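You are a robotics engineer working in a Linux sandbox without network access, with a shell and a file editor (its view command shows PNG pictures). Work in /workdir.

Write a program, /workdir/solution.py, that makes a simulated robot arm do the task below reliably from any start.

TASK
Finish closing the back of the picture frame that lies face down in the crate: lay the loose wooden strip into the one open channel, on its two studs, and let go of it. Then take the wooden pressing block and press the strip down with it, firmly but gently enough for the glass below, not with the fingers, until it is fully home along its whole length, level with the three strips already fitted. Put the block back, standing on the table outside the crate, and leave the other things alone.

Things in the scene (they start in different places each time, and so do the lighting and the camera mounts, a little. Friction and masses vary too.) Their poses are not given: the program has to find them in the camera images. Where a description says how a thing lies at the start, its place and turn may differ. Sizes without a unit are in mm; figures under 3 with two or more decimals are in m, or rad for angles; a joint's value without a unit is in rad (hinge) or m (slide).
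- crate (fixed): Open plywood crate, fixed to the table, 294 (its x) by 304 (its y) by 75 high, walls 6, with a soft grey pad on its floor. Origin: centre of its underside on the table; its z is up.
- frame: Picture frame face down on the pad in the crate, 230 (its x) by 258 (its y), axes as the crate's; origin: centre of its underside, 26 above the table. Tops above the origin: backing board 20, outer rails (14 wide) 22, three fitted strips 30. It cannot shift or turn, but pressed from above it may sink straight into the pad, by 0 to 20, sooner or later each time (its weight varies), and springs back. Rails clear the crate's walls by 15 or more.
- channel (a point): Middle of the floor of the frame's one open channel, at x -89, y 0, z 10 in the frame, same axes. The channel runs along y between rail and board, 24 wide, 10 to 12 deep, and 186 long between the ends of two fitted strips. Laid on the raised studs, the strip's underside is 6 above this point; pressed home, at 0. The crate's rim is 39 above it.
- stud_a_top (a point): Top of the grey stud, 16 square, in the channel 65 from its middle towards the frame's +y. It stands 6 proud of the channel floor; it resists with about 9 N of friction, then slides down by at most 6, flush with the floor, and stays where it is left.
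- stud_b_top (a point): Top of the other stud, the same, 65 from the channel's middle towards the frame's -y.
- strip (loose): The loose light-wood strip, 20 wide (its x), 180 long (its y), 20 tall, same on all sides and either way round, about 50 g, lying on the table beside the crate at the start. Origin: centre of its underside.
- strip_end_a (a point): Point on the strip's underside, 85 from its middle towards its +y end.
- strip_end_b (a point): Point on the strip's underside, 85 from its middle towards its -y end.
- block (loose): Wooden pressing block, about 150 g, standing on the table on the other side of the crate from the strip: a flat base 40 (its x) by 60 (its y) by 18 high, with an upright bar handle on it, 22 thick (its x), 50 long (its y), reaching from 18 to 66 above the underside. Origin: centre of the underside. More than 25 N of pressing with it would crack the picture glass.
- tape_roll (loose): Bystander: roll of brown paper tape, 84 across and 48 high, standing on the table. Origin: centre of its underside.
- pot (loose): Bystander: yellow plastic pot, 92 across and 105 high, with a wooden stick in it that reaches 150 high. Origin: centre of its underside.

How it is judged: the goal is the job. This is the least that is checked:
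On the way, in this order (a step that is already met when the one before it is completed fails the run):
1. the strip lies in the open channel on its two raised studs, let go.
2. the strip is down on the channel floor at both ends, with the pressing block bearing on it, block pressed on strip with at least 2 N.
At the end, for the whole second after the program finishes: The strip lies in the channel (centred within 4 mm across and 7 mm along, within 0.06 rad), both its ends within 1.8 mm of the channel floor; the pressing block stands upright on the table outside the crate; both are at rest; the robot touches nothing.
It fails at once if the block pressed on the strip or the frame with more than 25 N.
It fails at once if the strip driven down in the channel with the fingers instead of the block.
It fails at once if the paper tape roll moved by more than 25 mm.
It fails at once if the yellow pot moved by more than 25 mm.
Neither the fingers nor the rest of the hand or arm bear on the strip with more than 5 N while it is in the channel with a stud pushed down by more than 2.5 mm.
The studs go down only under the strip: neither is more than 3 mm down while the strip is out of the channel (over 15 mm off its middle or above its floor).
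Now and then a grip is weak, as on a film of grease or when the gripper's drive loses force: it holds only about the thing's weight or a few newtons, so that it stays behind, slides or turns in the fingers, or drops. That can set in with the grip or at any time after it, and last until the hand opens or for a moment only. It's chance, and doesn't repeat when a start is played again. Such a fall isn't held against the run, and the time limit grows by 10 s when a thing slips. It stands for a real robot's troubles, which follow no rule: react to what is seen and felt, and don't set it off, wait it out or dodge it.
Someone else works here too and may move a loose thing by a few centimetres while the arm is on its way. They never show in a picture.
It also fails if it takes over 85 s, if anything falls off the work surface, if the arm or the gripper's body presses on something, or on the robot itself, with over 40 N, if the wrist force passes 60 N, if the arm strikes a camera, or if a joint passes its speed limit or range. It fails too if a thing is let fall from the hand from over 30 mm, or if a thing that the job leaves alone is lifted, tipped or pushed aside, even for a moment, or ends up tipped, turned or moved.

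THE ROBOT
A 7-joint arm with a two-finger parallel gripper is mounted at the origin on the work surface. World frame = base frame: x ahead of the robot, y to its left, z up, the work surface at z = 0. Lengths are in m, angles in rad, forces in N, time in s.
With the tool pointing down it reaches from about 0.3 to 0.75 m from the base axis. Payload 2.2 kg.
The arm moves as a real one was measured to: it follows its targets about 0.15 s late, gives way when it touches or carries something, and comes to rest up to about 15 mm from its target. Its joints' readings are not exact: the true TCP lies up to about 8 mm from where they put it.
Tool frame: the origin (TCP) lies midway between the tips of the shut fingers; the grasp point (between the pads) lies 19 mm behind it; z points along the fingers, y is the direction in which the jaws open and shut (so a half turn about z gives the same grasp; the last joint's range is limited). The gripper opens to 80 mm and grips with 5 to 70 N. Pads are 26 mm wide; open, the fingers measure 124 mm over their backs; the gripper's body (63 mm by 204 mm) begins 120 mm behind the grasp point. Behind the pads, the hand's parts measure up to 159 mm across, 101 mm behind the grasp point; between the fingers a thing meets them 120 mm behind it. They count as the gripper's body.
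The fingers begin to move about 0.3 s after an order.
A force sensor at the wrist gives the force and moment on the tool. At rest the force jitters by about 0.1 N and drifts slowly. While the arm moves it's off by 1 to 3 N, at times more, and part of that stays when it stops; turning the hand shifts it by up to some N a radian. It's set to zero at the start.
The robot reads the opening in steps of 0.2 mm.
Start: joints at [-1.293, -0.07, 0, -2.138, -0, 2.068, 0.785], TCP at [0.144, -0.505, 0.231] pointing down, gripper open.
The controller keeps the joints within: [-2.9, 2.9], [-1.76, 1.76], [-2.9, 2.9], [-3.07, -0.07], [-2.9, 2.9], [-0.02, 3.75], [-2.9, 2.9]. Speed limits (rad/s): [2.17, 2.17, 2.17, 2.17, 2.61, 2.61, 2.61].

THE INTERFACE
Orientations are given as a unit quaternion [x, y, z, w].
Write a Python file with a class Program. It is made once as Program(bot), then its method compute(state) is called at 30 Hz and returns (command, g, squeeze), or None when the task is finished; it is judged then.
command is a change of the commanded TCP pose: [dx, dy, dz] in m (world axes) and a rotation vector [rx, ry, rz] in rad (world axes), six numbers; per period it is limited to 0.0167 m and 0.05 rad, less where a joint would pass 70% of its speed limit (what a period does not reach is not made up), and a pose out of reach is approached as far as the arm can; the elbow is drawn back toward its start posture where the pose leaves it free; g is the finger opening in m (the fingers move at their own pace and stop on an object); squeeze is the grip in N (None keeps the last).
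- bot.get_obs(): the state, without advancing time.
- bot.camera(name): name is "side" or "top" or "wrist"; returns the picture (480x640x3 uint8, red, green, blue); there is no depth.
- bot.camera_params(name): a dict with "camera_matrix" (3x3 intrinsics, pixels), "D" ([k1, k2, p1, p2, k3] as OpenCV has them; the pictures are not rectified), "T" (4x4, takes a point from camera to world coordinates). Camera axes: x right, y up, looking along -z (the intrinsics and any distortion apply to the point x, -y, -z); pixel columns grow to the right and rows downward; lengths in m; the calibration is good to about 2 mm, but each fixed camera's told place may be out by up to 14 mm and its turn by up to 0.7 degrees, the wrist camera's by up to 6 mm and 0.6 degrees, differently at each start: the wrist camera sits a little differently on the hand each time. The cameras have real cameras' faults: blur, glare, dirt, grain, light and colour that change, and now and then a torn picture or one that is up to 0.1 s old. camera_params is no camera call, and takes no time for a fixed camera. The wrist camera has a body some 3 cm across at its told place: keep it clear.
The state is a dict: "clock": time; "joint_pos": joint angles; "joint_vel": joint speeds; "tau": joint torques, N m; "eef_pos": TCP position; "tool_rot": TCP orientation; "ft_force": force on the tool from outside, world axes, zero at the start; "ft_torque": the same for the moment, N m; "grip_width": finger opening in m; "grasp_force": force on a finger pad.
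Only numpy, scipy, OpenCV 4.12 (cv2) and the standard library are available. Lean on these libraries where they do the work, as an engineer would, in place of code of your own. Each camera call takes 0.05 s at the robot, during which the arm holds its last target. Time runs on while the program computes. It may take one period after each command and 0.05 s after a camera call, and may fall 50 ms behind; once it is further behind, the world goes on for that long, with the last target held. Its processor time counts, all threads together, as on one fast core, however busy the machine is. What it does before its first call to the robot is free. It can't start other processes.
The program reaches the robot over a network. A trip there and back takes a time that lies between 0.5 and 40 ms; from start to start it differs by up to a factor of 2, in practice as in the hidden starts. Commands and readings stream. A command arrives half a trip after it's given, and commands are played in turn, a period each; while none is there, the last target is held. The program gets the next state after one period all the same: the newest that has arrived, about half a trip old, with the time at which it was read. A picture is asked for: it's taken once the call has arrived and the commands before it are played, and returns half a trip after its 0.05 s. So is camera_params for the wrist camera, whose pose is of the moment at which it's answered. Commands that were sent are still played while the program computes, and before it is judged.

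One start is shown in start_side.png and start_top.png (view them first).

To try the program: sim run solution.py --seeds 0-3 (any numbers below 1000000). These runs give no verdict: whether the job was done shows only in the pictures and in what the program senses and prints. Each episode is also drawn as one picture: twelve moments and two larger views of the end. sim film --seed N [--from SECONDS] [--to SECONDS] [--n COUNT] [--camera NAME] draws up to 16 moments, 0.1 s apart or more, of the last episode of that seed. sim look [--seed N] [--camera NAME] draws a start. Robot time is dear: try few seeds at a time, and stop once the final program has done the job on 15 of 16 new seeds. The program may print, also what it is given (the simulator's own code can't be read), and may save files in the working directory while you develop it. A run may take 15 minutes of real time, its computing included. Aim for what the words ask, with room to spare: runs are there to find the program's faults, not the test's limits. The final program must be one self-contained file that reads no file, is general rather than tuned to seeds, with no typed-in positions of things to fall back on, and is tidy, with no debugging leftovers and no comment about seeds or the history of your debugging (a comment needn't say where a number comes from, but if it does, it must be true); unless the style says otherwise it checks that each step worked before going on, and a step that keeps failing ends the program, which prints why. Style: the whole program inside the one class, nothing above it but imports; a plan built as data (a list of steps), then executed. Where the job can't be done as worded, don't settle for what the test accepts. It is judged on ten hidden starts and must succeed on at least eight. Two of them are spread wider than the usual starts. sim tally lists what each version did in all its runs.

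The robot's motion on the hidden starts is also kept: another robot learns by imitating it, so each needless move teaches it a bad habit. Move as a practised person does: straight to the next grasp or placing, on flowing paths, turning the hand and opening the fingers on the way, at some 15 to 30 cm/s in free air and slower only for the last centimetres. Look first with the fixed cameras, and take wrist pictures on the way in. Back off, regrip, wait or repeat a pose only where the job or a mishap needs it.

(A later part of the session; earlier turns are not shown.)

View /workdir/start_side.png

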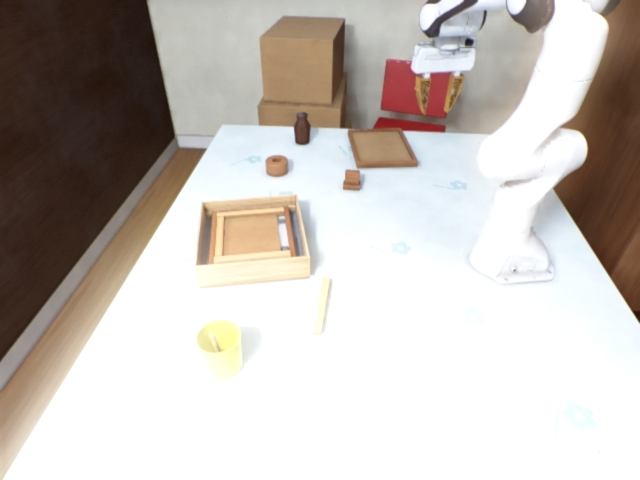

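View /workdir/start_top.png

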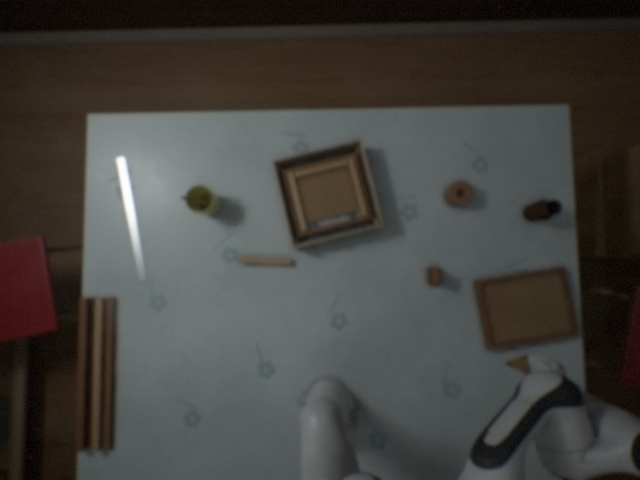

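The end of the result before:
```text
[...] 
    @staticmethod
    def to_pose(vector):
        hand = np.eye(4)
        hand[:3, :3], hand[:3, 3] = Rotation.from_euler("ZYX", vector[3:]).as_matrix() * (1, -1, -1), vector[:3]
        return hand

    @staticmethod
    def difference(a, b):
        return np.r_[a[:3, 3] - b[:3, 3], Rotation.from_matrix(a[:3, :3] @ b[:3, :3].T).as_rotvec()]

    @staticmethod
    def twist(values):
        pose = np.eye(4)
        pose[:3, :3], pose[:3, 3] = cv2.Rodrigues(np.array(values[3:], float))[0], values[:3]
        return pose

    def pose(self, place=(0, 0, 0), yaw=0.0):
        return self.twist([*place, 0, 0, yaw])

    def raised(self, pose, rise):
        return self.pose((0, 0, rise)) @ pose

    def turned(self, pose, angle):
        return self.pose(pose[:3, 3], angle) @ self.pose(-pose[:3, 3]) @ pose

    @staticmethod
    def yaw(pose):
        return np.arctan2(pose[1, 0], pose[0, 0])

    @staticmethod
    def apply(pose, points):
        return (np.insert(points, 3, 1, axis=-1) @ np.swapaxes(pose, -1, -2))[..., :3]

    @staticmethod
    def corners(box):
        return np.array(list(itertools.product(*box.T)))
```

```bash
cd /workdir && cat solution.py | sed -n 1,520p
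```

```bash
cd /workdir && cat solution.py | sed -n '521,1100p'
```

```text
import itertools
from types import SimpleNamespace

import cv2
import numpy as np
from scipy.spatial.transform import Rotation


class Program:
    """Lays the loose strip in the frame's channel and presses it home with the block.

    Poses are 4x4 matrices. Steps are generators that yield one robot command per period.
    """

    class Mishap(Exception):
        """A step's check failed."""

    # Shapes: boxes (low corner, high corner) in the thing's own axes.
    STRIP = np.array([[[-10, -90, 0], [10, 90, 20]]]) / 1000
    BLOCK = np.array([[[-20, -30, 0], [20, 30, 18]], [[-11, -25, 18], [11, 25, 66]]]) / 1000
    CRATE = np.array([[[-147, -152, 0], [147, 152, 75]]]) / 1000
    SLOT = np.array([[[-12, -93, 5], [12, 93, 5]]]) / 1000
    TAPE_ROLL = np.array([[[-x, -y, 0], [x, y, 48]] for x, y in ((41, 16), (32, 32), (16, 41))]) / 1000
    FRAME_HEIGHT = 0.026
    CHANNEL = np.array([-0.089, 0.0, 0.010])
    STUD_RISE = 0.006
    CLEAR = 0.100  # height at which fingertips or a carried thing cross the crate's rim

    # Hand: axes of a gripping tool in the thing's axes, and finger geometry measured in wrist
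    # pictures (tool x, distance out from the pad, tool z).
    GRIP_AXES = np.array([[0, 1, 0, 0], [1, 0, 0, 0], [0, 0, -1, 0], [0, 0, 0, 1.0]])
    FINGER_PAD = np.array([[-13, 0.4, -90], [-13, 0.4, 0], [10.7, 0.4, 0]]) / 1000
    FINGER_BACK = np.array([[10.7, 3.5, 0], [10.7, 13.5, -18], [10.7, 21.8, -36],
                            [10.7, 29.3, -54], [10.7, 32.7, -68]]) / 1000
    FINGER_ROOT = np.array([[[-14, 0, -130], [14, 43, -78]]]) / 1000
    FINGER_HOLES = np.array([[13, 34.4, -121.6], [13, 4.5, -121.6]]) / 1000

    # Arm: modified DH rows (a, d, alpha), and its give, friction and lag as fitted to logged motion.
    LINKS = [(0, 0.333, 0), (0, 0, -90), (0, 0.316, 90), (0.0825, 0, 90), (-0.0825, 0.384, -90),
             (0, 0, 90), (0.088, 0, 90)]
    FLANGE = 0.107
    LAST_JOINT_RANGE = 2.9
    JOINT_STIFFNESS = np.diag([40, 30, 50, 25, 35, 25, 10.0])
    FLANGE_STIFFNESS = np.diag([750, 750, 750, 15, 15, 15.0])
    FRICTION = np.array([0.35, 1.6, 0.3, 0.8, 0.75, 0.8, 0.4])  # the share that is fed forward, N m
    LAG = 0.19
    TOUCH_HEIGHT = 0.0035  # height that the joints report with the fingertips on the table
    DT = 1 / 30
    TRIES = 4
    SPEED, TURN_RATE = 0.28, 1.1
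    MIDDLE_FORCE, END_FORCE = 20.5, 17.0  # against both studs, and mostly against one

    # What tells the inner side of an edge from the outer one.
    WOODEN, LIGHTER, DARKER = range(3)

    def __init__(self, bot):
        cv2.setNumThreads(1)
        self.bot = bot
        # width: opening when gripped; grip_height: of the fingertips over the underside;
        # place: where it was first taken from; lost: to be searched for with the fixed cameras.
        self.strip = SimpleNamespace(name="strip", shape=self.STRIP, width=0.018, grip_height=0.009,
                                     squeeze=35, pose=None, place=None, lost=False)
        self.block = SimpleNamespace(name="block", shape=self.BLOCK, width=0.020, grip_height=0.023,
                                     squeeze=60, pose=None, place=None, lost=False)
        self.crate = self.frame = self.frame_from_top = self.first_top = self.lens = self.mount = None
        self.held = self.in_hand = None
        self.grip_faltered = self.laid = self.stood_proud = self.pressed = False
        self.opening, self.squeeze = 0.08, 20
        # (name, action, whether it is needed): after a mishap the plan is gone through again.
        self.plan = [
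            ("look", self.survey, lambda: self.first_top is None),
            ("pick the strip", lambda: self.pick(self.strip), lambda: not self.laid and not self.held),
            ("lay the strip", self.lay_strip, lambda: self.held is self.strip),
            ("pick the block", lambda: self.pick(self.block), lambda: not self.held),
            ("press the strip", self.press_strip, lambda: not self.pressed),
            ("put the block back", lambda: self.put_back(self.block), lambda: True),
        ]
        self.script = self.execute()

    def compute(self, state):
        self.state = state
        return next(self.script, None)

    def execute(self):
        self.start_servo()
        failures = []
        while True:
            try:
                for name, action, needed in self.plan:
                    if needed():
                        yield from action()
                print("Done: the strip is home and the block is back on the table.")
                return
            except self.Mishap as mishap:
                print(f"{self.state['clock']:.1f} s, {name}: {mishap}")
                failures.append(name)
                if failures.count(name) == self.TRIES:
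                    print(f"Giving up: '{name}' keeps failing.")
                    return

    # ------------------------------------------------------------------ steps

    def survey(self):
        """Find the things with the fixed cameras, and the wrist camera's place on the hand."""
        self.calibrate_wrist_camera()
        top, side = self.fixed_view("top"), self.fixed_view("side")
        self.find_crate(top)
        for thing in (self.strip, self.block):
            thing.pose, score = self.find_on_table(thing, top, side)
            if score < 0.5:
                raise self.Mishap(f"the {thing.name} is not in view")
        self.first_top, self.frame_from_top = top, self.frame
        yield self.tick()

    def pick(self, thing):
        """Reach for a thing, following it with the wrist camera, and grip it."""
        if thing.lost:
            yield from self.look_again(thing)
        thing.pose = self.handier_way_round(thing.pose, self.channel())
        above = thing.shape[..., 2].max() - thing.grip_height + 0.012
        self.travel(self.grip(thing, max(above + 0.035, self.CLEAR - self.grip(thing)[2, 3])))
        yield from self.wait(0.2)
        self.opening, self.squeeze = self.room_for_fingers(thing.pose), thing.squeeze
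        yield from self.run(until=0.35)
        thing.lost = True  # until the wrist camera has confirmed it
        yield from self.watch(thing.name, self.spot, thing)
        thing.pose = self.handier_way_round(thing.pose, margin=0.08)
        self.steer(self.grip(thing), 0.5)
        self.glide(self.grip(thing, above), 0.8)
        for _ in range(4):
            yield from self.run(until=0.25)
            if (yield from self.watch(thing.name, self.spot, thing)) < 0.012:
                break
            self.steer(self.grip(thing), 0.65)
        thing.lost = False
        self.steer(self.grip(thing), 0.35)
        if self.on_table(thing.pose):
            yield from self.take_from_table(thing, 0.6 + 6 * above)
        elif thing is self.strip and self.strip_is_seated(0.0025) and not self.stood_proud:
            self.laid = True
        else:
            yield from self.take_from_crate(thing)

    def lay_strip(self):
        """Carry the strip to the channel, set it on the studs and let go."""
        seat = yield from self.carry_to_channel(self.STUD_RISE, hover=0.024)
        yield from self.lower(self.hand_for(seat, -0.002), 0.024, 2.0)
        felt_seated = yield from self.work_in(self.hand_for(seat, 0)[:3, 3])
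        yield from self.let_go(0.036)
        self.opening = 0.054
        self.glide(self.raised(self.hand(), self.CLEAR + 0.02 - self.state["eef_pos"][2]), 0.9)
        yield from self.run(until=0.45)
        seen = self.spot(self.strip, self.wrist_view()) is not None
        if not (self.strip_is_seated(0.004) if felt_seated else seen and self.strip_is_seated(0.0025)):
            raise self.Mishap("the strip does not lie in the channel")
        self.laid = True

    def press_strip(self):
        """Press on the strip's middle, and over the studs too if that does not bring it home."""
        top = yield from self.carry_to_channel(self.STRIP[0, 1, 2] + self.STUD_RISE, hover=0.011)
        yield from self.touch(top)
        excess = self.held_pose()[2, 3] - top[2, 3]
        if excess > 0.003 and not self.grip_faltered:
            self.laid, self.stood_proud = False, True
            yield from self.put_back(self.block)
            raise self.Mishap("the strip stands too high to be on its studs")
        self.in_hand[2, 3] += max(excess, 0)
        # The frame springs back as the block eases off, so the travel that remains is the strip's.
        level = yield from self.bear_down(self.MIDDLE_FORCE)
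        if top[2, 3] - level < self.STUD_RISE - 0.001:
            for along in (0.055, -0.055, 0.0):
                place = top @ self.pose((0, along, 0))
                self.glide(self.raised(self.hand(), 0.012), 0.35)
                self.glide(self.hand_for(place, 0.006), 0.8, delay=0.2)
                yield from self.run()
                yield from self.touch(place)
                level = yield from self.bear_down(self.END_FORCE if along else self.MIDDLE_FORCE)
            if top[2, 3] - level < self.STUD_RISE - 0.002:
                raise self.Mishap("the strip does not go home")
        self.pressed = True

    def put_back(self, thing):
        """Set the held thing down where it was first taken from, and see that it stands there."""
        place = self.handier_way_round(thing.place)
        yield from self.set_off(place)
        yield from self.run(until=0.4)
        self.glide(self.hand_for(place, 0.009), 1.1)
        if not (yield from self.run_guarded(6.0, until=0.1)):
            yield from self.touch(place)
        thing.pose = place
        yield from self.let_go(self.room_for_fingers(place))
        self.glide(self.grip(thing, 0.075), 0.75)
        yield from self.run(until=-0.15)
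        thing.lost = True
        yield from self.watch(thing.name, self.spot, thing)
        thing.lost = False

    # ------------------------------------------------------------------ handling

    def take_from_table(self, thing, duration):
        self.glide(self.grip(thing), duration)
        if (yield from self.run_guarded(7.0)):
            yield from self.back_off(f"the fingers met something beside the {thing.name}")
        if self.spot(thing, self.wrist_view(), search=False) is None:
            self.spot(thing, self.wrist_view())
        miss = abs(np.linalg.inv(self.hand()) @ self.grip(thing))[:3, 3]
        if np.any(miss > (0.004, 0.004, 0.0025)):
            self.glide(self.grip(thing), 0.25 + 10 * miss.max())
            yield from self.run(until=0.2)
        yield from self.close_on(thing)
        if thing.place is None:
            thing.place = thing.pose

    def take_from_crate(self, thing):
        """Take a thing that fell. Its height is unsure, so the fingertips feel their way down."""
        self.opening = 0.036
        yield from self.run()
        if (yield from self.lower(self.grip(thing, -0.009), 0.035, 3.0)):
            self.glide(self.raised(self.hand(), 0.003), 0.25)
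        yield from self.close_on(thing)
        if thing is self.strip:  # the channel needs a more exact grip than this one
            yield from self.put_back(thing)
            yield from self.pick(thing)

    def set_off(self, place):
        """Start carrying the held thing to above a place; if the grip is felt to be weak, grip anew."""
        thing = self.held
        for _ in range(self.TRIES):
            start, stand = self.hand(), thing.pose
            standing = stand[2, 3] < self.ground(stand[:3, 3]) + 0.01
            self.travel(self.hand_for(place, self.CLEAR - place[2, 3]))
            for _ in range(9):
                yield self.tick()
                if standing and self.grip_is_weak():
                    break
            else:
                return
            print(f"The grip on the {thing.name} is weak: gripping again.")
            self.brake()
            self.glide(start, 0.35)
            yield from self.let_go(0.036)
            thing.pose = stand
            yield from self.close_on(thing)
        raise self.Mishap("the gripper has no force")

    def grip_is_weak(self):
        return self.state["grasp_force"] < 0.25 * self.squeeze

    def carry_to_channel(self, level, hover):
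        """Bring the held thing over a level above the channel's floor; returns its pose at that level."""
        place = np.linalg.inv(self.frame) @ self.handier_way_round(self.channel(level))
        yield from self.set_off(self.frame @ place)
        if self.held is self.strip and self.outside_crate(self.state["eef_pos"]) > 0:
            self.measure_grip(self.wrist_view())
        yield from self.run(until=0.4)
        yield from self.watch("frame", self.spot_frame)
        self.steer(self.hand_for(self.frame @ place, 0), 0.45)
        self.glide(self.hand_for(self.frame @ place, hover), 0.85)
        for _ in range(3):
            if (yield from self.run_guarded(5.0, until=-0.12)):
                self.glide(self.raised(self.hand(), 0.01), 0.4)
                yield from self.run(until=-self.LAG)
            yield from self.watch("frame", self.spot_frame)
            target = self.hand_for(self.frame @ place, 0)
            settled = np.all(abs(self.to_vector(target) - self.goal) < (0.006, 0.006, np.inf, 0.04, 0.04, 0.04))
            self.steer(target, 0.3 if settled else 0.5)
            if settled:
                break
        return self.frame @ place

    def watch(self, name, look, *arguments):
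        """Take wrist pictures while moving on, asking less of each, until a look succeeds; returns its result."""
        for support in (0.78, 0.72, 0.66, 0.6, 0.55):
            result = look(*arguments, self.wrist_view(), support)
            if result is not None:
                return result
            yield from self.wait(0.15)
        raise self.Mishap(f"the wrist camera does not see the {name}")

    def feel_grip(self):
        """If the held thing is gone: stop, and note where it should have come to rest."""
        thing = self.held
        self.grip_faltered |= self.state["grasp_force"] < 0.7 * self.squeeze
        if self.state["grip_width"] > thing.width - 0.006:
            if self.state["grasp_force"] > 0.5:
                thing.pose = self.held_pose()
            return
        resting = self.at_rest(thing, thing.pose)
        fall = thing.pose[2, 3] - resting[2, 3]
        thing.lost = fall > thing.shape[..., 2].max() + 0.015 and not self.on_table(resting)
        thing.pose, self.held, self.opening = resting, None, self.room_for_fingers(resting)
        self.brake()
        raise self.Mishap(f"the {thing.name} slipped out of the fingers")

    def look_again(self, thing):
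        """Swing the arm out of the top camera's way and find a thing that has gone astray."""
        bearing = np.arctan2(thing.pose[1, 3], thing.pose[0, 3])
        bearing -= np.copysign(1.0, bearing)
        self.opening = 0.054
        self.travel(self.to_pose([0.45 * np.cos(bearing), 0.45 * np.sin(bearing), 0.17,
                                  np.clip(self.goal[3], bearing - 1.6, bearing + 3.1), 0, 0]))
        yield from self.run(until=-0.1)
        top, side = self.fixed_view("top"), self.fixed_view("side")
        thing.pose, score = self.find_on_table(thing, top, side)
        if score < 0.72:
            thing.pose = self.find_by_change(thing, top)

    def close_on(self, thing):
        self.opening = 0.0
        yield from self.wait(0.35)
        widths = [np.inf] * 3
        while len(widths) < 45 and not (widths[-3] - widths[-1] < 3e-4 and widths[-1] < thing.width + 0.004):
            yield self.tick()
            widths.append(self.state["grip_width"])
        if abs(widths[-1] - thing.width) > 0.004:
            yield from self.back_off(f"the fingers missed the {thing.name}")
        self.held, self.grip_faltered = thing, False
        seen = (np.linalg.inv(self.hand()) @ thing.pose)[:3, 3]
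        self.in_hand = self.pose(seen * (1, 0, 1)) @ self.GRIP_AXES

    def let_go(self, opening):
        self.held, self.opening = None, opening
        for _ in range(40):
            yield self.tick()
            if self.state["grip_width"] > 0.028:
                break
        self.touching = False

    def back_off(self, reason):
        """Open, rise clear and report a mishap."""
        yield from self.let_go(max(self.opening, 0.036))
        self.glide(self.raised(self.hand(), 0.08), 0.7)
        yield from self.run()
        raise self.Mishap(reason)

    def lower(self, target, speed, force):
        """Sink towards a hand pose, stopping at a touch; tells whether there was one."""
        self.glide(target, 0.15 + abs(self.goal[2] - target[2, 3]) / speed, ramp=0.15)
        return (yield from self.run_guarded(force))

    def touch(self, pose):
        """Lower the held thing until it stands on something, at about a given pose."""
        if not (yield from self.lower(self.hand_for(pose, -0.02), 0.018, 2.0)):
            raise self.Mishap(f"nothing is felt under the {self.held.name}")

    def work_in(self, seated):
        """If the hand stopped short of a place, circle under a light load; tells whether it got there."""
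        for angle in np.arange(0, 5 * np.pi, 0.16):
            if self.state["eef_pos"][2] < seated[2] + 0.003:
                break
            self.touching = True
            self.goal[:2] = seated[:2] + min(0.002 * angle, 0.007) * np.r_[np.cos(angle), np.sin(angle)]
            yield self.push(3.0)
        self.goal[:2] = self.state["eef_pos"][:2]
        return self.state["eef_pos"][2] < seated[2] + 0.003

    def push(self, force):
        """One period of steering the downward load towards a force."""
        self.goal[2] -= np.clip(0.0025 * (force - self.load()), -0.04, 0.03) * self.DT
        return self.tick()

    def bear_down(self, force):
        """From a light touch, press with a force until nothing gives any more, then ease off.

        Returns the held thing's height just before it leaves the surface.
        """
        heights = []
        for _ in range(300):
            yield self.push(force)
            heights = heights + [self.state["eef_pos"][2]] if self.load() > force - 1.0 else []
            if len(heights) > 8 and heights[-9] - heights[-1] < 3e-4:
                break
        for _ in range(120):
            level = self.held_pose()[2, 3]
            yield self.push(-7.0)
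            if self.load() < 2.0:
                break
        return level

    def handier_way_round(self, pose, then=None, margin=0.33):
        """The pose or its half turn, whichever the hand reaches with less turning, now and next."""
        def headings(target):
            bearing = np.arctan2(target[1, 3], target[0, 3])
            options = self.yaw(target @ self.GRIP_AXES) + np.pi * np.arange(-2, 3)
            return options[abs(bearing + np.pi / 4 - options) < self.LAST_JOINT_RANGE - margin]

        def turning(heading):
            return abs(heading - self.goal[3]) + (0 if then is None else 1.3 * min(abs(headings(then) - heading)))

        heading = min(headings(pose), key=turning)
        return pose @ self.pose(yaw=heading - self.yaw(pose @ self.GRIP_AXES))

    def room_for_fingers(self, pose):
        """The widest useful opening at which the fingers' backs stay well clear of the crate."""
        for opening in np.arange(0.054, 0.037, -0.002):
            out = opening / 2 + 0.036
            backs = self.corners(np.array([[-out, -0.013, 0], [out, 0.013, 0]]))
            if not self.on_table(pose) or self.outside_crate(self.apply(pose, backs)).min() > 0.015:
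                break
        return opening

    def on_table(self, pose):
        return pose[2, 3] < self.TOUCH_HEIGHT + 0.01

    def channel(self, level=0.0):
        return self.frame @ self.pose(self.CHANNEL + (0, 0, level))

    def strip_is_seated(self, tolerance):
        ends = self.apply(np.linalg.inv(self.channel(self.STUD_RISE)) @ self.strip.pose, [(0, -0.09, 0), (0, 0.09, 0)])
        return abs(ends[:, 0]).max() < tolerance and abs(ends[:, 1].mean()) < tolerance + 0.001

    def outside_crate(self, points):
        """How far points lie outside the crate's walls, seen from above."""
        local = self.apply(np.linalg.inv(self.crate), points)
        return (abs(local[..., :2]) - self.CRATE[0, 1, :2]).max(-1)

    def grip(self, thing, rise=0.0):
        """The hand pose, pointing straight down, at some height over where it grips a thing."""
        return self.pose(thing.pose[:3, 3] + (0, 0, thing.grip_height + rise), self.yaw(thing.pose)) @ self.GRIP_AXES

    def held_pose(self):
        return self.hand() @ self.in_hand

    def hand_for(self, pose, rise):
        """The hand pose that brings the held thing to some height over a pose."""
        return self.raised(pose, rise) @ np.linalg.inv(self.in_hand)

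    # ------------------------------------------------------------------ motion
    # The path (x, y, z, yaw, pitch, roll) is a sum of smooth strokes that overlap in time.

    def start_servo(self):
        self.sent = self.hand()
        self.goal = self.to_vector(self.sent)
        self.strokes = []
        self.trail = [np.r_[self.state["clock"], self.goal]]
        self.trim, self.slip = np.zeros(6), np.zeros(7)
        self.touching, self.tare = False, 0.0

    def glide(self, target, duration, delay=0.0, ramp=0.55):
        """Add a stroke that takes the end of the path to a hand pose."""
        change = self.to_vector(target) - self.goal
        duration = max(duration, 1.2 * np.linalg.norm(change[:3]) / self.SPEED,
                       1.2 * np.linalg.norm(change[3:]) / self.TURN_RATE)
        self.add_stroke(change, duration, delay, ramp)

    def steer(self, target, duration):
        """Like glide, but leaving the path's height as it is."""
        self.glide(self.raised(target, self.goal[2] - target[2, 3]), duration)

    def add_stroke(self, change, duration, delay=0.0, ramp=0.55):
        self.strokes.append(SimpleNamespace(change=change, duration=duration, time=-delay,
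                                            ramp=min(ramp, duration / 2)))
        self.goal = self.goal + change
        self.touching = False

    def travel(self, target):
        """Lift, cross over to a hand pose and turn on the way, bowing out around the robot's base."""
        start, change = self.goal[:2], self.to_vector(target) - self.goal
        delay = 0.0
        if change[2] > 0.012:
            duration = 0.5 + 4 * change[2]
            self.add_stroke(change * (0, 0, 1, 0, 0, 0), duration)
            change[2], delay = 0.0, min(0.42 * duration, 4 * change[2] + 0.1)
        duration = 0.55 + max(np.linalg.norm(change[:3]) / self.SPEED, np.linalg.norm(change[3:]) / self.TURN_RATE)
        self.add_stroke(change, duration, delay)
        nearest = min(np.linspace(start, self.goal[:2], 11)[3:-3], key=np.linalg.norm)
        bow = np.r_[nearest * max(0.35 / np.linalg.norm(nearest) - 1, 0), np.zeros(4)]
        self.add_stroke(bow, duration / 2, delay, duration)
        self.add_stroke(-bow, duration / 2, delay + duration / 2, duration)

    def brake(self):
        """Drop the rest of the path and come to a stop, without sinking further."""
        point = self.path_point()
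        point[2] = max(point[2], self.state["eef_pos"][2])
        self.goal, self.strokes = point, []

    def path_point(self):
        def eased(t, ramp):
            u = min(max(t, 0.0), ramp)
            return (u - ramp / np.pi * np.sin(np.pi * u / ramp)) / 2 + max(t - ramp, 0.0)

        point = self.goal.copy()
        for s in self.strokes:
            cruise = s.duration - s.ramp
            point -= s.change * (1 - (eased(s.time, s.ramp) - eased(s.time - cruise, s.ramp)) / cruise)
        return point

    def time_left(self):
        return max((s.duration - s.time for s in self.strokes), default=0.0)

    def run(self, until=0.0):
        """Follow the path until so many seconds before its end."""
        yield from self.wait(self.time_left() - until)

    def wait(self, seconds):
        for _ in range(round(seconds / self.DT)):
            yield self.tick()

    def run_guarded(self, force, until=-LAG):
        """Follow the path, but stop if something pushes the hand up; tells whether it did."""
        readings = [self.state["ft_force"][2]]
        for _ in range(round((self.time_left() - until) / self.DT)):
            yield self.tick()
            readings.append(self.state["ft_force"][2])
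            self.tare = np.median(readings)
            if min(readings[-2:]) - self.tare > force:
                self.goal, self.strokes, self.touching = self.path_point(), [], True
                self.goal[2] = self.state["eef_pos"][2]
                return True
        return False

    def load(self):
        return self.state["ft_force"][2] - self.tare

    def tick(self):
        """Advance along the path by one period, making up for the arm's friction and sag."""
        if self.held:
            self.feel_grip()
        before = self.to_pose(self.path_point())
        for stroke in self.strokes:
```

```text
            stroke.time += self.DT
        self.strokes = [s for s in self.strokes if s.time < s.duration]
        point, now = self.path_point(), self.state["clock"]
        self.trail = self.trail[-20:] + [np.r_[now, self.trail[-1][1:]], np.r_[now + 0.8 * self.DT, point]]
        times, *track = np.transpose(self.trail)
        due = self.to_pose([np.interp(now - self.LAG, times, values) for values in track])
        target = self.to_pose(point)
        jacobian, give = self.arm_model()
        if self.touching:
            offset = give @ jacobian[2] * -max(self.load(), 0) * (1, 1, 0, 1, 1, 1)
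        else:
            velocity = self.difference(target, before) / self.DT
            error = self.difference(due, self.hand())
            moving = 0.85 * self.state["joint_vel"]
            wanted = np.linalg.pinv(jacobian) @ (velocity + 2 * error - jacobian @ moving) + moving
            self.slip += 0.6 * (np.tanh(wanted / 0.014) - self.slip)
            self.trim += 2 * error * self.DT / (1 + (np.linalg.norm(velocity[:3]) / 0.1) ** 2)
            offset = 0.33 * error
        command = self.difference(target, self.sent) + give @ (self.FRICTION * self.slip) + self.trim + offset
        command /= max(1, np.linalg.norm(command[:3]) / 0.014, np.linalg.norm(command[3:]) / 0.045)
        self.sent[:3, 3] += command[:3]
        self.sent[:3, :3] = cv2.Rodrigues(command[3:])[0] @ self.sent[:3, :3]
        return command, self.opening, self.squeeze

    def arm_model(self):
        """The TCP's Jacobian, and the TCP's displacement per unit of joint torque."""
        link, joints = np.eye(4), []
        for (a, d, alpha), angle in zip(self.LINKS, self.state["joint_pos"]):
            link = link @ self.twist([a, 0, 0, np.radians(alpha), 0, 0]) @ self.pose((0, 0, d), angle)
            joints.append(link)
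        axes, origins = np.array(joints)[:, :3, 2], np.array(joints)[:, :3, 3]
        tcp, flange = (np.vstack([np.cross(axes, point - origins).T, axes.T])
                       for point in (self.state["eef_pos"], self.apply(link, (0, 0, self.FLANGE))))
        return tcp, tcp @ np.linalg.inv(self.JOINT_STIFFNESS + flange.T @ self.FLANGE_STIFFNESS @ flange)

    # ------------------------------------------------------------------ finding things

    def find_crate(self, top):
        rough, _ = self.best(self.match(top, self.CRATE, self.workspace(), 0.35, range(0, 90, 5), 0.01, 0.04))
        self.crate, score = self.best(self.match(top, self.CRATE, rough, 0.016, range(-3, 4), 0.004, 0.02))
        floor = self.raised(self.crate, self.FRAME_HEIGHT + self.CHANNEL[2])
        sides = [floor @ self.pose(yaw=k * np.pi / 2) @ self.pose(self.CHANNEL * (1, 1, 0)) for k in range(4)]
        channel, contrast = max((self.best(self.match(top, self.SLOT, side, 0.016, [0], 0.002, 0.012), sign=-1)
                                 for side in sides), key=lambda found: found[1])
        if score < 0.5 or contrast < 0.4:
            raise self.Mishap("no crate with an open channel in view")
        self.frame = channel @ self.pose(-self.CHANNEL)
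        self.crate[:3, :3] = self.frame[:3, :3]

    def find_on_table(self, thing, top, side):
        """Search the table within reach from above, and let the side camera second the candidates."""
        step = 10 if thing is self.strip else 45
        found = self.match(top, thing.shape, self.workspace(), 0.6, range(0, 180, step), 0.006, 0.025)
        radius = np.linalg.norm(found.places, axis=-1)
        excluded = (self.outside_crate(found.places) < 0.01) | (radius < 0.25) | (radius > 0.81)
        if thing is self.block:
            from_strip = abs(self.apply(np.linalg.inv(self.strip.pose), found.places))
            excluded |= (from_strip[..., 0] < 0.04) & (from_strip[..., 1] < 0.12)
        found.scores[:, excluded | (found.places[..., 0] < 0.1)] = 0
        turns = range(-8, 9, 2) if thing is self.strip else range(0, 180, 12)
        candidates = []
        for _ in range(2 if thing is self.strip else 4):
            pose, score = self.best(found)
            found.scores[:, np.linalg.norm(found.places - pose[:3, 3], axis=-1) < 0.06] = 0
            _, as_bystander = self.best(self.match(top, self.TAPE_ROLL, pose, 0.03, [0], 0.006, 0.025))
            close = self.match(top, thing.shape, pose, 0.009, turns, 0.003, 0.015)
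            second = self.match(side, thing.shape, pose, 0.05, turns, 0.003, 0.015)
            close.scores += 0.7 * second.scores.max((1, 2), keepdims=True)
            pose, support = self.best(close)
            candidates.append((pose, (2 * score + support) / 3.7 - 2 * max(as_bystander - score, 0)))
        return max(candidates, key=lambda candidate: candidate[1])

    def workspace(self):
        """The middle of the arm's reach, on the table: the searches are centred on it."""
        return self.pose((0.5, 0, self.TOUCH_HEIGHT))

    def find_by_change(self, thing, top):
        """Find a thing that fell in or against the crate, by what has changed since the first look."""
        change = np.log(cv2.GaussianBlur(top.rgb, (0, 0), 1) + 0.05) - np.log(cv2.GaussianBlur(self.first_top.rgb, (0, 0), 1) + 0.05)
        change -= cv2.GaussianBlur(change, (0, 0), 20)
        top.wood = 0.5 * np.linalg.norm(change, axis=2) * (top.wood > 0.05)
        found = self.match(top, thing.shape, self.raised(self.crate, 0.05), 0.24, range(0, 180, 5), 0.004, 0.015)
        found.scores[:, self.outside_crate(found.places) > 0.09] = 0
        pose, _ = self.best(found)
        return self.at_rest(thing, pose)

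    def ground(self, points):
        """Height of the table, the crate or the frame under points."""
        x, y, _ = np.moveaxis(self.apply(np.linalg.inv(self.frame), points) * 1000, -1, 0)
        y, outside = abs(y), self.outside_crate(points)
        in_channel = (abs(x + 89) < 12) & (y < 93)
        heights = np.select([outside > 0, outside > -0.006, (abs(x) > 115) | (y > 129), (abs(x) > 101) | (y > 115),
                             (y > 93) | (x > 78), in_channel],
                            [0, 75, 26, 48, 56, 56 if self.pressed else 62 if self.laid else 42], 46)
        return heights / 1000 + self.frame[2, 3] - self.FRAME_HEIGHT

    def at_rest(self, thing, pose):
        return self.settle(thing, pose[None, :3, 3], np.array([self.yaw(pose)]))[0]

    def settle(self, thing, places, yaws):
        """The poses in which a thing comes to rest at places, tipping along its length."""
        half_x, half_y, _ = thing.shape[0, 1] - 0.002
        along = np.linspace(-half_y, half_y, 37)
        across, ahead = np.c_[np.cos(yaws), np.sin(yaws), 0 * yaws], np.c_[-np.sin(yaws), np.cos(yaws), 0 * yaws]
        spine = places[:, None] + along[:, None] * ahead[:, None]
        ground = np.max([self.ground(spine + side * across[:, None]) for side in (-half_x, 0, half_x)], axis=0)
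        slopes = np.linspace(-0.8, 0.8, 41) * abs(np.linspace(-0.8, 0.8, 41))
        heights = np.array([(ground - slope * along).max(1) for slope in slopes])
        poses = np.tile(np.eye(4), (len(yaws), 1, 1))
        poses[:, :3, :3] = Rotation.from_euler("ZX", np.c_[yaws, np.arctan(slopes[heights.argmin(0)])]).as_matrix()
        poses[:, :3, 3] = np.c_[places[:, :2], heights.min(0)]
        return poses

    def spot(self, thing, view, support=0.55, search=True):
        """Update a thing's pose from a wrist picture; returns how far that moved it, or None if unseen."""
        if self.on_table(thing.pose):
            pose = self.see_on_table(thing, view, support, search)
        else:
            pose = self.see_strip_in_crate(view) if thing is self.strip else self.see_block_in_crate(view)
        if pose is None:
            return None
        shift = np.linalg.norm((pose - thing.pose)[:2, 3])
        thing.pose = pose
        return shift

    def see_on_table(self, thing, view, support, search):
        """Match the silhouette against the table, then fit its edges; a share of them must agree."""
        pose = thing.pose
        if search:
            turns = range(-36, 37, 6) if thing is self.strip else range(-90, 90, 10)
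            pose, _ = self.best(self.match(view, thing.shape, pose, 0.08, turns, 0.0025, 0.012))
        # Only the strip is long enough to tell its height, and only in a picture taken at rest.
        depth = 0.001 if thing is self.strip and not search else 0
        for reaches, spread in (((8, 5), 0), ((4, 2), depth)):
            fit = self.fit(view, self.outline(view, thing.shape, pose), pose, (0.01, 0.01, spread, 0, 0, 0.1), reaches)
            pose = fit.pose
        return pose if fit.support > support and fit.in_view > 0.6 else None

    def see_strip_in_crate(self, view):
        """Wood on wood: try resting poses near the last known one against the edges of its top face."""
        strip, before = self.strip, self.frame
        self.spot_frame(view)
        guess = self.frame @ np.linalg.inv(before) @ strip.pose  # it lies on the frame, so shares its error
        edges = self.sample(self.ring(self.corners(self.STRIP[0])[[1, 3, 7, 5]], self.LIGHTER), 0.004)
        span = 6 if strip.lost else 2
        x, y, swing = np.mgrid[-span:span + 1, -span:span + 1, -span:span + 1].reshape(3, -1) * 0.0023
        poses = self.settle(strip, self.apply(guess, np.c_[x, y, 0 * x]), self.yaw(guess) + swing / 0.09)
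        fits = [self.fit(view, edges, pose, (0.002, 0.002, 0, 0, 0, 0.03), (3, 2))
                for pose in poses[np.argsort(-self.edge_scores(view, edges, poses))[:3]]]
        scores = self.edge_scores(view, edges, np.array([fit.pose for fit in fits]))
        best = fits[scores.argmax()]
        return best.pose if scores.max() > 0.45 and best.in_view > 0.5 else None

    def see_block_in_crate(self, view):
        """The block is the only broad patch of reddish wood."""
        red, green, blue = cv2.split(view.rgb)
        redness = (red - green) / (np.maximum(red - blue, 0) + 0.03) * (view.wood > 0.08)
        board = self.project(view, self.apply(self.frame, np.mgrid[-0.07:0.07:0.01, -0.08:0.08:0.01, 0.02:1].T))
        view.wood = 2 * (redness - np.percentile(self.read(redness, board[0]), 70))
        pose = self.block.pose
        for reach in (0.06, 0.02):  # its height, and so its parallax, depends on where it stands
            upright = self.pose(pose[:3, 3], self.yaw(pose))
            pose, score = self.best(self.match(view, self.BLOCK, upright, reach, range(-90, 90, 6), 0.0025, 0.015))
            pose = self.at_rest(self.block, pose)
        return pose if score > 0.52 else None

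    def measure_grip(self, view):
        """Measure how the held strip sits in the fingers, while the table is still behind it."""
        pose = view.hand @ self.in_hand
        fit = self.fit(view, self.outline(view, self.held.shape, pose), pose,
                       (0.0004, 0.001, 0, 0, 0, 0.004), (4, 2))
        if fit.support > 0.55:
            self.in_hand = np.linalg.inv(view.hand) @ fit.pose

    def spot_frame(self, view, support=0.78):
        """Update the frame's pose from a wrist picture; returns it, or None if unseen."""
        if self.held:
            for box in self.held.shape:
                self.blank(view, self.apply(view.hand @ self.in_hand, self.corners(box)))
        eye = self.apply(np.linalg.inv(self.frame), view.pose[:3, 3])
        edges = self.frame_edges(eye)
        pose = self.slide(view, self.frame_edges(eye, with_rim=True), self.frame, 0.05, (-2, 0, 2))
        whole = self.fit(view, edges, pose, (0.005, 0.005, 0.003, 0.01, 0.01, 0.03), (7, 4))
        if whole.support < support or whole.in_view < 0.35:
            return None
        # The edges right below the camera are the least affected by errors in height, tilt and lens.
        close = (edges.points[:, 0] < 0.04) & (abs(edges.points[:, 1] - eye[1]) < 0.15)
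        fit = self.fit(view, self.subset(edges, close), pose, (0.005, 0.005, 0, 0, 0, 0.03), (6, 3, 2))
        if fit.support < support:
            return None
        self.crate = self.pose(fit.pose[:3, 3] - self.frame[:3, 3]) @ self.crate
        self.frame = fit.pose
        return self.frame

    def frame_edges(self, eye, with_rim=False):
        """Edges of the rails, fitted strips and channel that show from a point in the frame's axes."""
        lines = [((-115, -125, 22), (-115, 125, 22), (1, 0, 0), self.WOODEN),
                 ((99, -88, 30), (99, 88, 30), (-1, 0, 0), self.LIGHTER)]
        for s in (-1, 1):
            lines += [((-113, 129 * s, 22), (90, 129 * s, 22), (0, -s, 0), self.WOODEN),
                      ((-98, 113 * s, 30), (98, 113 * s, 30), (0, -s, 0), self.LIGHTER),
                      ((-76, 93 * s, 30), (76, 93 * s, 30), (0, s, 0), self.LIGHTER),
                      ((-100.5, 93 * s, 30), (-100.5, 113 * s, 30), (1, 0, 0), self.LIGHTER),
                      ((100.5, 93 * s, 30), (100.5, 113 * s, 30), (-1, 0, 0), self.LIGHTER)]
        if self.held is self.strip:  # the empty channel: a wall shows down to its foot if it faces the camera
            rail, board = (22 if eye[0] < -0.101 else 10), (20 if eye[0] > -0.077 else 10)
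            lines += [((-101, -88, rail), (-101, 88, rail), (-1, 0, 0), self.WOODEN),
                      ((-77, -88, board), (-77, 88, board), (1, 0, 0), self.WOODEN)]
        if with_rim:  # known less exactly, but it could otherwise be taken for the rail
            rim = 1000 * self.apply(np.linalg.inv(self.frame), self.crate[:3, 3])[0] - 147
            lines += [((rim, -145, 49), (rim, 145, 49), (1, 0, 0), self.WOODEN),
                      ((rim + 6, -145, 49), (rim + 6, 145, 49), (-1, 0, 0), self.LIGHTER)]
        return self.sample([(np.divide(a, 1000), np.divide(b, 1000), inward, cue) for a, b, inward, cue in lines], 0.005)

    def calibrate_wrist_camera(self):
        """Find the camera's shift from the fingers' screw holes, and its turn from their outline."""
        self.lens = self.bot.camera_params("wrist")
        self.mount = np.linalg.inv(self.hand(self.bot.get_obs())) @ self.lens["T"]
        view = self.wrist_view()
        view.free[:] = 1
        red = np.log(view.rgb[..., 0] + 0.03)
        spots = cv2.GaussianBlur(red, (0, 0), 6) - cv2.GaussianBlur(red, (0, 0), 2.5)
        holes = np.vstack([self.on_finger(self.FINGER_HOLES, -1), self.on_finger(self.FINGER_HOLES[1:], 1)])
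        shift = np.zeros(3)
        for step in (0.001, 0.0002):
            shifts = shift + np.mgrid[-9:10, -9:10, -9:10].reshape(3, -1).T * step
            pixels = self.project(view, self.apply(view.hand, holes + shifts[:, None]))
            shift = shifts[self.read(spots, pixels).sum(1).argmax()]
        pivot = self.FINGER_HOLES[0] * (1, 0, 1)
        lines = [(a, b, (0, side * inward, 0), self.DARKER)
                 for side in (-1, 1) for chain, inward in ((self.FINGER_PAD, 1), (self.FINGER_BACK, -1))
                 for a, b in itertools.pairwise(self.on_finger(chain, side) - pivot)]
        fit = self.fit(view, self.sample(lines, 0.002), view.hand @ self.pose(shift + pivot),
                       [1e-4] * 3 + [0.006] * 3, (5, 2, 2))
        if fit.support < 0.6:
            raise self.Mishap("the wrist camera does not see the fingers")
        self.mount = self.pose(pivot) @ np.linalg.inv(fit.pose) @ view.hand @ self.mount

    def on_finger(self, points, side):
        return (points + (0, self.state["grip_width"] / 2, 0)) * (1, side, 1)

    # ------------------------------------------------------------------ pictures

    def fixed_view(self, name):
        params = self.bot.camera_params(name)
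        camera = params["T"]
        if name == "top" and self.frame_from_top is not None:  # line it up with what the wrist camera saw
            camera = self.pose((self.frame - self.frame_from_top)[:3, 3]) @ camera
        view = self.make_view(self.bot.camera(name), params, camera)
        self.blank(view, self.apply(self.hand(), self.corners(np.array([[-0.04, -0.09, -0.15], [0.04, 0.09, 0.02]]))))
        return view

    def wrist_view(self):
        """A wrist picture with the hand's pose at that moment and the fingers masked out."""
        before = self.bot.get_obs()
        image = self.bot.camera("wrist")
        self.state = after = self.bot.get_obs()
        share = np.clip(1 - 0.05 / max(after["clock"] - before["clock"], 0.05), 0, 1)
        hand = self.to_pose((1 - share) * self.to_vector(self.hand(before)) + share * self.to_vector(self.hand(after)))
        view = self.make_view(image, self.lens, hand @ self.mount)
        view.hand = hand
        finger = np.vstack([self.FINGER_PAD, self.FINGER_BACK + (0.002, 0, 0), self.corners(self.FINGER_ROOT[0])])
        for side in (-1, 1):
            self.blank(view, self.apply(hand, self.on_finger(finger, side)))
        view.free[400:] = 0  # the gripper's body
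        return view

    @staticmethod
    def make_view(image, params, camera):
        """A picture balanced on the table's colour, with a map of how wood-coloured each pixel is."""
        if np.any(params["D"]):
            image = cv2.undistort(image, params["camera_matrix"], params["D"])
        rgb = cv2.GaussianBlur(image.astype(np.float32), (0, 0), 0.8)
        pixels = rgb[::8, ::8].reshape(-1, 3)
        table = np.median(pixels[pixels[:, 2] >= np.percentile(pixels[:, 2], 70)], axis=0)
        rgb = cv2.transform(rgb, np.diag(1 / np.maximum(table, 1)))
        red, _, blue = cv2.split(rgb)
        return SimpleNamespace(matrix=params["camera_matrix"], pose=camera @ np.diag([1, -1, -1, 1.0]), rgb=rgb,
                               wood=(red - blue) / (red + blue + 0.1), free=np.ones(red.shape, np.uint8))

    def blank(self, view, points):
        hull = cv2.convexHull(self.project(view, points).astype(np.int32))
        cv2.fillConvexPoly(view.free, hull, 0)
        cv2.polylines(view.free, [hull], True, 0, 5)

    def match(self, view, shape, guess, reach, turns, cell, rim):
        """Correlate a shape's silhouette with the wood map, over places and turns (degrees) near a guess."""
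        centre, eye = guess[:3, 3], view.pose[:3, 3]
        level = centre[2] + shape[..., 2].max() / 2
        half = int((np.linalg.norm(shape[..., :2], axis=-1).max() + rim + 0.6 * np.ptp(shape[..., 2])) / cell)
        span = int(reach / cell)
        corner = centre - (span + half) * cell
        plane = np.array([[cell, 0, corner[0]], [0, cell, corner[1]], [0, 0, level], [0, 0, 1]])
        wood = cv2.warpPerspective(view.wood * view.free, view.matrix @ np.linalg.inv(view.pose)[:3] @ plane,
                                   (2 * (span + half) + 1,) * 2, flags=cv2.INTER_LINEAR | cv2.WARP_INVERSE_MAP)
        wood = np.clip(wood, 0, 0.2)
        disc = cv2.getStructuringElement(cv2.MORPH_ELLIPSE, (2 * int(rim / cell) + 1,) * 2)
        poses, scores = [self.turned(guess, np.radians(turn)) for turn in turns], []
        for pose in poses:
            inside = np.zeros((2 * half + 1,) * 2, np.float32)
            for box in shape:
                rays = self.apply(pose, self.corners(box)) - eye
                flat = (eye + rays * (level - eye[2]) / rays[:, 2:] - centre)[:, :2] / cell + half
                cv2.fillConvexPoly(inside, cv2.convexHull((flat * 16).astype(np.int32)), 1, shift=4)
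            window = cv2.dilate(inside, disc)
            area = window.sum()
            template = (cv2.GaussianBlur(inside, (0, 0), 0.8) - inside.sum() / area) * window
            product, total, squares = (cv2.matchTemplate(a, b, cv2.TM_CCORR) for a, b in
                                       ((wood, template), (wood, window), (wood * wood, window)))
            spread = np.sqrt(squares - total ** 2 / area + area * 0.015 ** 2)
            scores.append(product / spread / np.linalg.norm(template))
        y, x = np.mgrid[-span:span + 1, -span:span + 1] * cell
        return SimpleNamespace(scores=np.array(scores), poses=poses, places=centre + np.dstack([x, y, 0 * x]))

    @staticmethod
    def best(found, sign=1):
        turn, row, column = np.unravel_index((sign * found.scores).argmax(), found.scores.shape)
        pose = found.poses[turn].copy()
        pose[:3, 3] = found.places[row, column]
        return pose, sign * found.scores[turn, row, column]

    def slide(self, view, edges, guess, reach, turns):
        """Shift and turn a model whose edges run along its x and y to where they show most contrast."""
        shifts = np.arange(-reach, reach, 0.001)
        results = []
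        for turn in turns:
            pose, offset, total = guess @ self.pose(yaw=np.radians(turn)), np.zeros(3), 0
            for axis in (0, 1):
                use = edges.inward[:, axis] != 0
                points = edges.points[use, None] + shifts[:, None] * np.eye(3)[axis]
                contrast, _ = self.contrast(view, self.project(view, self.apply(pose, points)), edges.cue[use],
                                            np.sign(edges.inward[use, axis, None]))
                contrast = np.tanh(contrast / 0.05) / np.sqrt(np.bincount(edges.line))[edges.line[use], None]
                profile = sum(cv2.dilate(contrast, np.ones((1, slack))) for slack in (1, 5, 9)).sum(0)
                offset[axis], total = shifts[profile.argmax()], total + profile.max()
            results.append((total, pose @ self.pose(offset)))
        return max(results, key=lambda result: result[0])[1]

    def contrast(self, view, pixels, cue, step):
        """Edge strength along rows of pixels that lead inwards by a step each, and where it is visible."""
        colour = np.gradient(np.log(self.read(view.rgb, pixels) + 0.1), axis=1)
        wood = np.gradient(self.read(view.wood, pixels), axis=1)
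        free = self.read(view.free, pixels) > 0
        rise = np.choose(cue[:, None], [3 * wood, colour.mean(2), -colour[..., 2]]) / step
        return np.sqrt(np.maximum(rise, 0) * np.linalg.norm(colour, axis=2) / abs(step)) * free, free

    def fit(self, view, edges, guess, spread, reaches):
        """Pull a model's edges onto the picture's, searching fewer pixels each round.

        spread is how far the guess may be off, along and about the model's own axes.
        """
        def pixels(change):
            return self.project(view, self.apply(guess @ self.twist(change * spread), edges.points))

        change = np.zeros(6)
        for reach in reaches:
            at, normal = self.trace(view, edges, guess @ self.twist(change * spread))
            steps = np.arange(-reach - 2, reach + 2.1, 0.5)
            rows = at[:, None] + steps[:, None] * normal[:, None]
            contrast, free = self.contrast(view, rows, edges.cue, 0.5)
            offset = steps[(contrast * np.exp(-(steps / reach / 2) ** 2)).argmax(1)]
            # Blur is even only in linear light, so that is where the edge's exact place is taken.
            sharp = (np.gradient(self.read(view.rgb, rows) ** 2.2, axis=1) ** 2).sum(2) ** 1.5 * (contrast > 0)
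            near = sharp * (abs(steps - offset[:, None]) < 2.1) + 1e-20
            offset = near @ steps / near.sum(1)
            visible = free[:, abs(steps) <= 2].all(1)
            found = visible & (contrast.max(1) > 0.02)
            weight = visible / np.sqrt(np.bincount(edges.line, visible) + 4)[edges.line]  # lest long edges outvote short ones
            slope = np.transpose([((pixels(change + d) - at) * normal).sum(1) for d in np.eye(6) * 1e-3]) * 1e3
            update = np.zeros(6)
            for scale in np.geomspace(1.5 * reach, max(1.2, reach / 2), 4):
                weighted = slope.T * found * weight / (1 + ((offset - slope @ update) / scale) ** 2) ** 2
                update = np.linalg.solve(weighted @ slope + np.eye(6), weighted @ offset - change)
            change += update
        residual = offset - slope @ update
        support = weight @ (found & (abs(residual) < 1.8)) / max(weight.sum(), 3)
        return SimpleNamespace(pose=guess @ self.twist(change * spread), support=support, in_view=visible.mean(),
                               residual=residual, found=found, visible=visible)

    def edge_scores(self, view, edges, poses):
        """For each pose, up to 1: how clearly the picture gets lighter inside the model's edges."""
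        at, normal = self.trace(view, edges, poses)
        inner, outer = self.read(view.rgb, at + 1.5 * normal), self.read(view.rgb, at - 1.5 * normal)
        step = ((inner - outer) / (inner + outer + 0.2)).mean(2)
        weight = self.read(view.free, at) / np.sqrt(np.bincount(edges.line)[edges.line])
        return (np.tanh(step / 0.07) * weight).sum(1) / np.maximum(weight.sum(1), 10)

    def trace(self, view, edges, pose):
        """Where edge samples show for a pose (or a stack of poses), and their inward normals there."""
        at, ahead, inside = (self.project(view, self.apply(pose, edges.points + 1e-3 * step))
                             for step in (0, edges.along, edges.inward))
        normal = (ahead - at) @ [[0, 1], [-1, 0]]
        normal *= (np.sign(((inside - at) * normal).sum(-1)) / np.linalg.norm(normal, axis=-1))[..., None]
        return at, normal

    def outline(self, view, shape, pose):
        """Edge samples on a shape's silhouette."""
        corners = [self.corners(box) for box in shape]
        pixels = [self.project(view, self.apply(pose, c)).astype(np.float32) for c in corners]
        rings = [c[cv2.convexHull(p, returnPoints=False).ravel()] for c, p in zip(corners, pixels)]
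        edges = self.sample([line for points in rings for line in self.ring(points, self.WOODEN)], 0.003)
        hulls = [cv2.convexHull(p) for p in pixels]
        outer = [all(cv2.pointPolygonTest(hull, p, True) < 0.1 for hull in hulls)
                 for p in self.project(view, self.apply(pose, edges.points))]
        return self.subset(edges, outer & (abs(edges.along[:, 2]) < 0.5))

    @staticmethod
    def ring(points, cue):
        """The lines round a convex ring of points."""
        return [(a, b, points.mean(0) - (a + b) / 2, cue) for a, b in zip(points, np.roll(points, 1, axis=0))]

    @staticmethod
    def subset(edges, keep):
        return SimpleNamespace(**{key: values[keep] for key, values in vars(edges).items()})

    @staticmethod
    def sample(lines, step):
        """Points along lines given as (start, end, inward direction, cue)."""
        rows = []
        for index, (a, b, inward, cue) in enumerate(lines):
            length = np.linalg.norm(b - a)
            along = (b - a) / length
            rows += [(a + along * s, along, inward, cue, index)
                     for s in np.linspace(0.002, length - 0.002, max(2, int(length / step)))]
        return SimpleNamespace(**dict(zip(("points", "along", "inward", "cue", "line"), map(np.array, zip(*rows)))))

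    @staticmethod
    def project(view, points):
        rays = (points - view.pose[:3, 3]) @ view.pose[:3, :3] @ view.matrix.T
        return rays[..., :2] / rays[..., 2:]

    @staticmethod
    def read(image, pixels):
        return cv2.remap(image, pixels.astype(np.float32), None, cv2.INTER_LINEAR)

    # ------------------------------------------------------------------ geometry

    def hand(self, state=None):
        state = state or self.state
        return self.twist(np.r_[state["eef_pos"], Rotation.from_quat(state["tool_rot"]).as_rotvec()])

    @staticmethod
    def to_vector(hand):
        """A hand pose as a path point, its yaw within the turn that the last joint can make."""
        yaw, pitch, roll = Rotation.from_matrix(hand[:3, :3] * (1, -1, -1)).as_euler("ZYX")
        lowest = np.arctan2(hand[1, 3], hand[0, 3]) - 0.75 * np.pi
        return np.r_[hand[:3, 3], lowest + (yaw - lowest) % (2 * np.pi), pitch, roll]

    @staticmethod
    def to_pose(vector):
        hand = np.eye(4)
        hand[:3, :3], hand[:3, 3] = Rotation.from_euler("ZYX", vector[3:]).as_matrix() * (1, -1, -1), vector[:3]
        return hand

    @staticmethod
    def difference(a, b):
        return np.r_[a[:3, 3] - b[:3, 3], Rotation.from_matrix(a[:3, :3] @ b[:3, :3].T).as_rotvec()]

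    @staticmethod
    def twist(values):
        pose = np.eye(4)
        pose[:3, :3], pose[:3, 3] = cv2.Rodrigues(np.array(values[3:], float))[0], values[:3]
        return pose

    def pose(self, place=(0, 0, 0), yaw=0.0):
        return self.twist([*place, 0, 0, yaw])

    def raised(self, pose, rise):
        return self.pose((0, 0, rise)) @ pose

    def turned(self, pose, angle):
        return self.pose(pose[:3, 3], angle) @ self.pose(-pose[:3, 3]) @ pose

    @staticmethod
    def yaw(pose):
        return np.arctan2(pose[1, 0], pose[0, 0])

    @staticmethod
    def apply(pose, points):
        return (np.insert(points, 3, 1, axis=-1) @ np.swapaxes(pose, -1, -2))[..., :3]

    @staticmethod
    def corners(box):
        return np.array(list(itertools.product(*box.T)))
```

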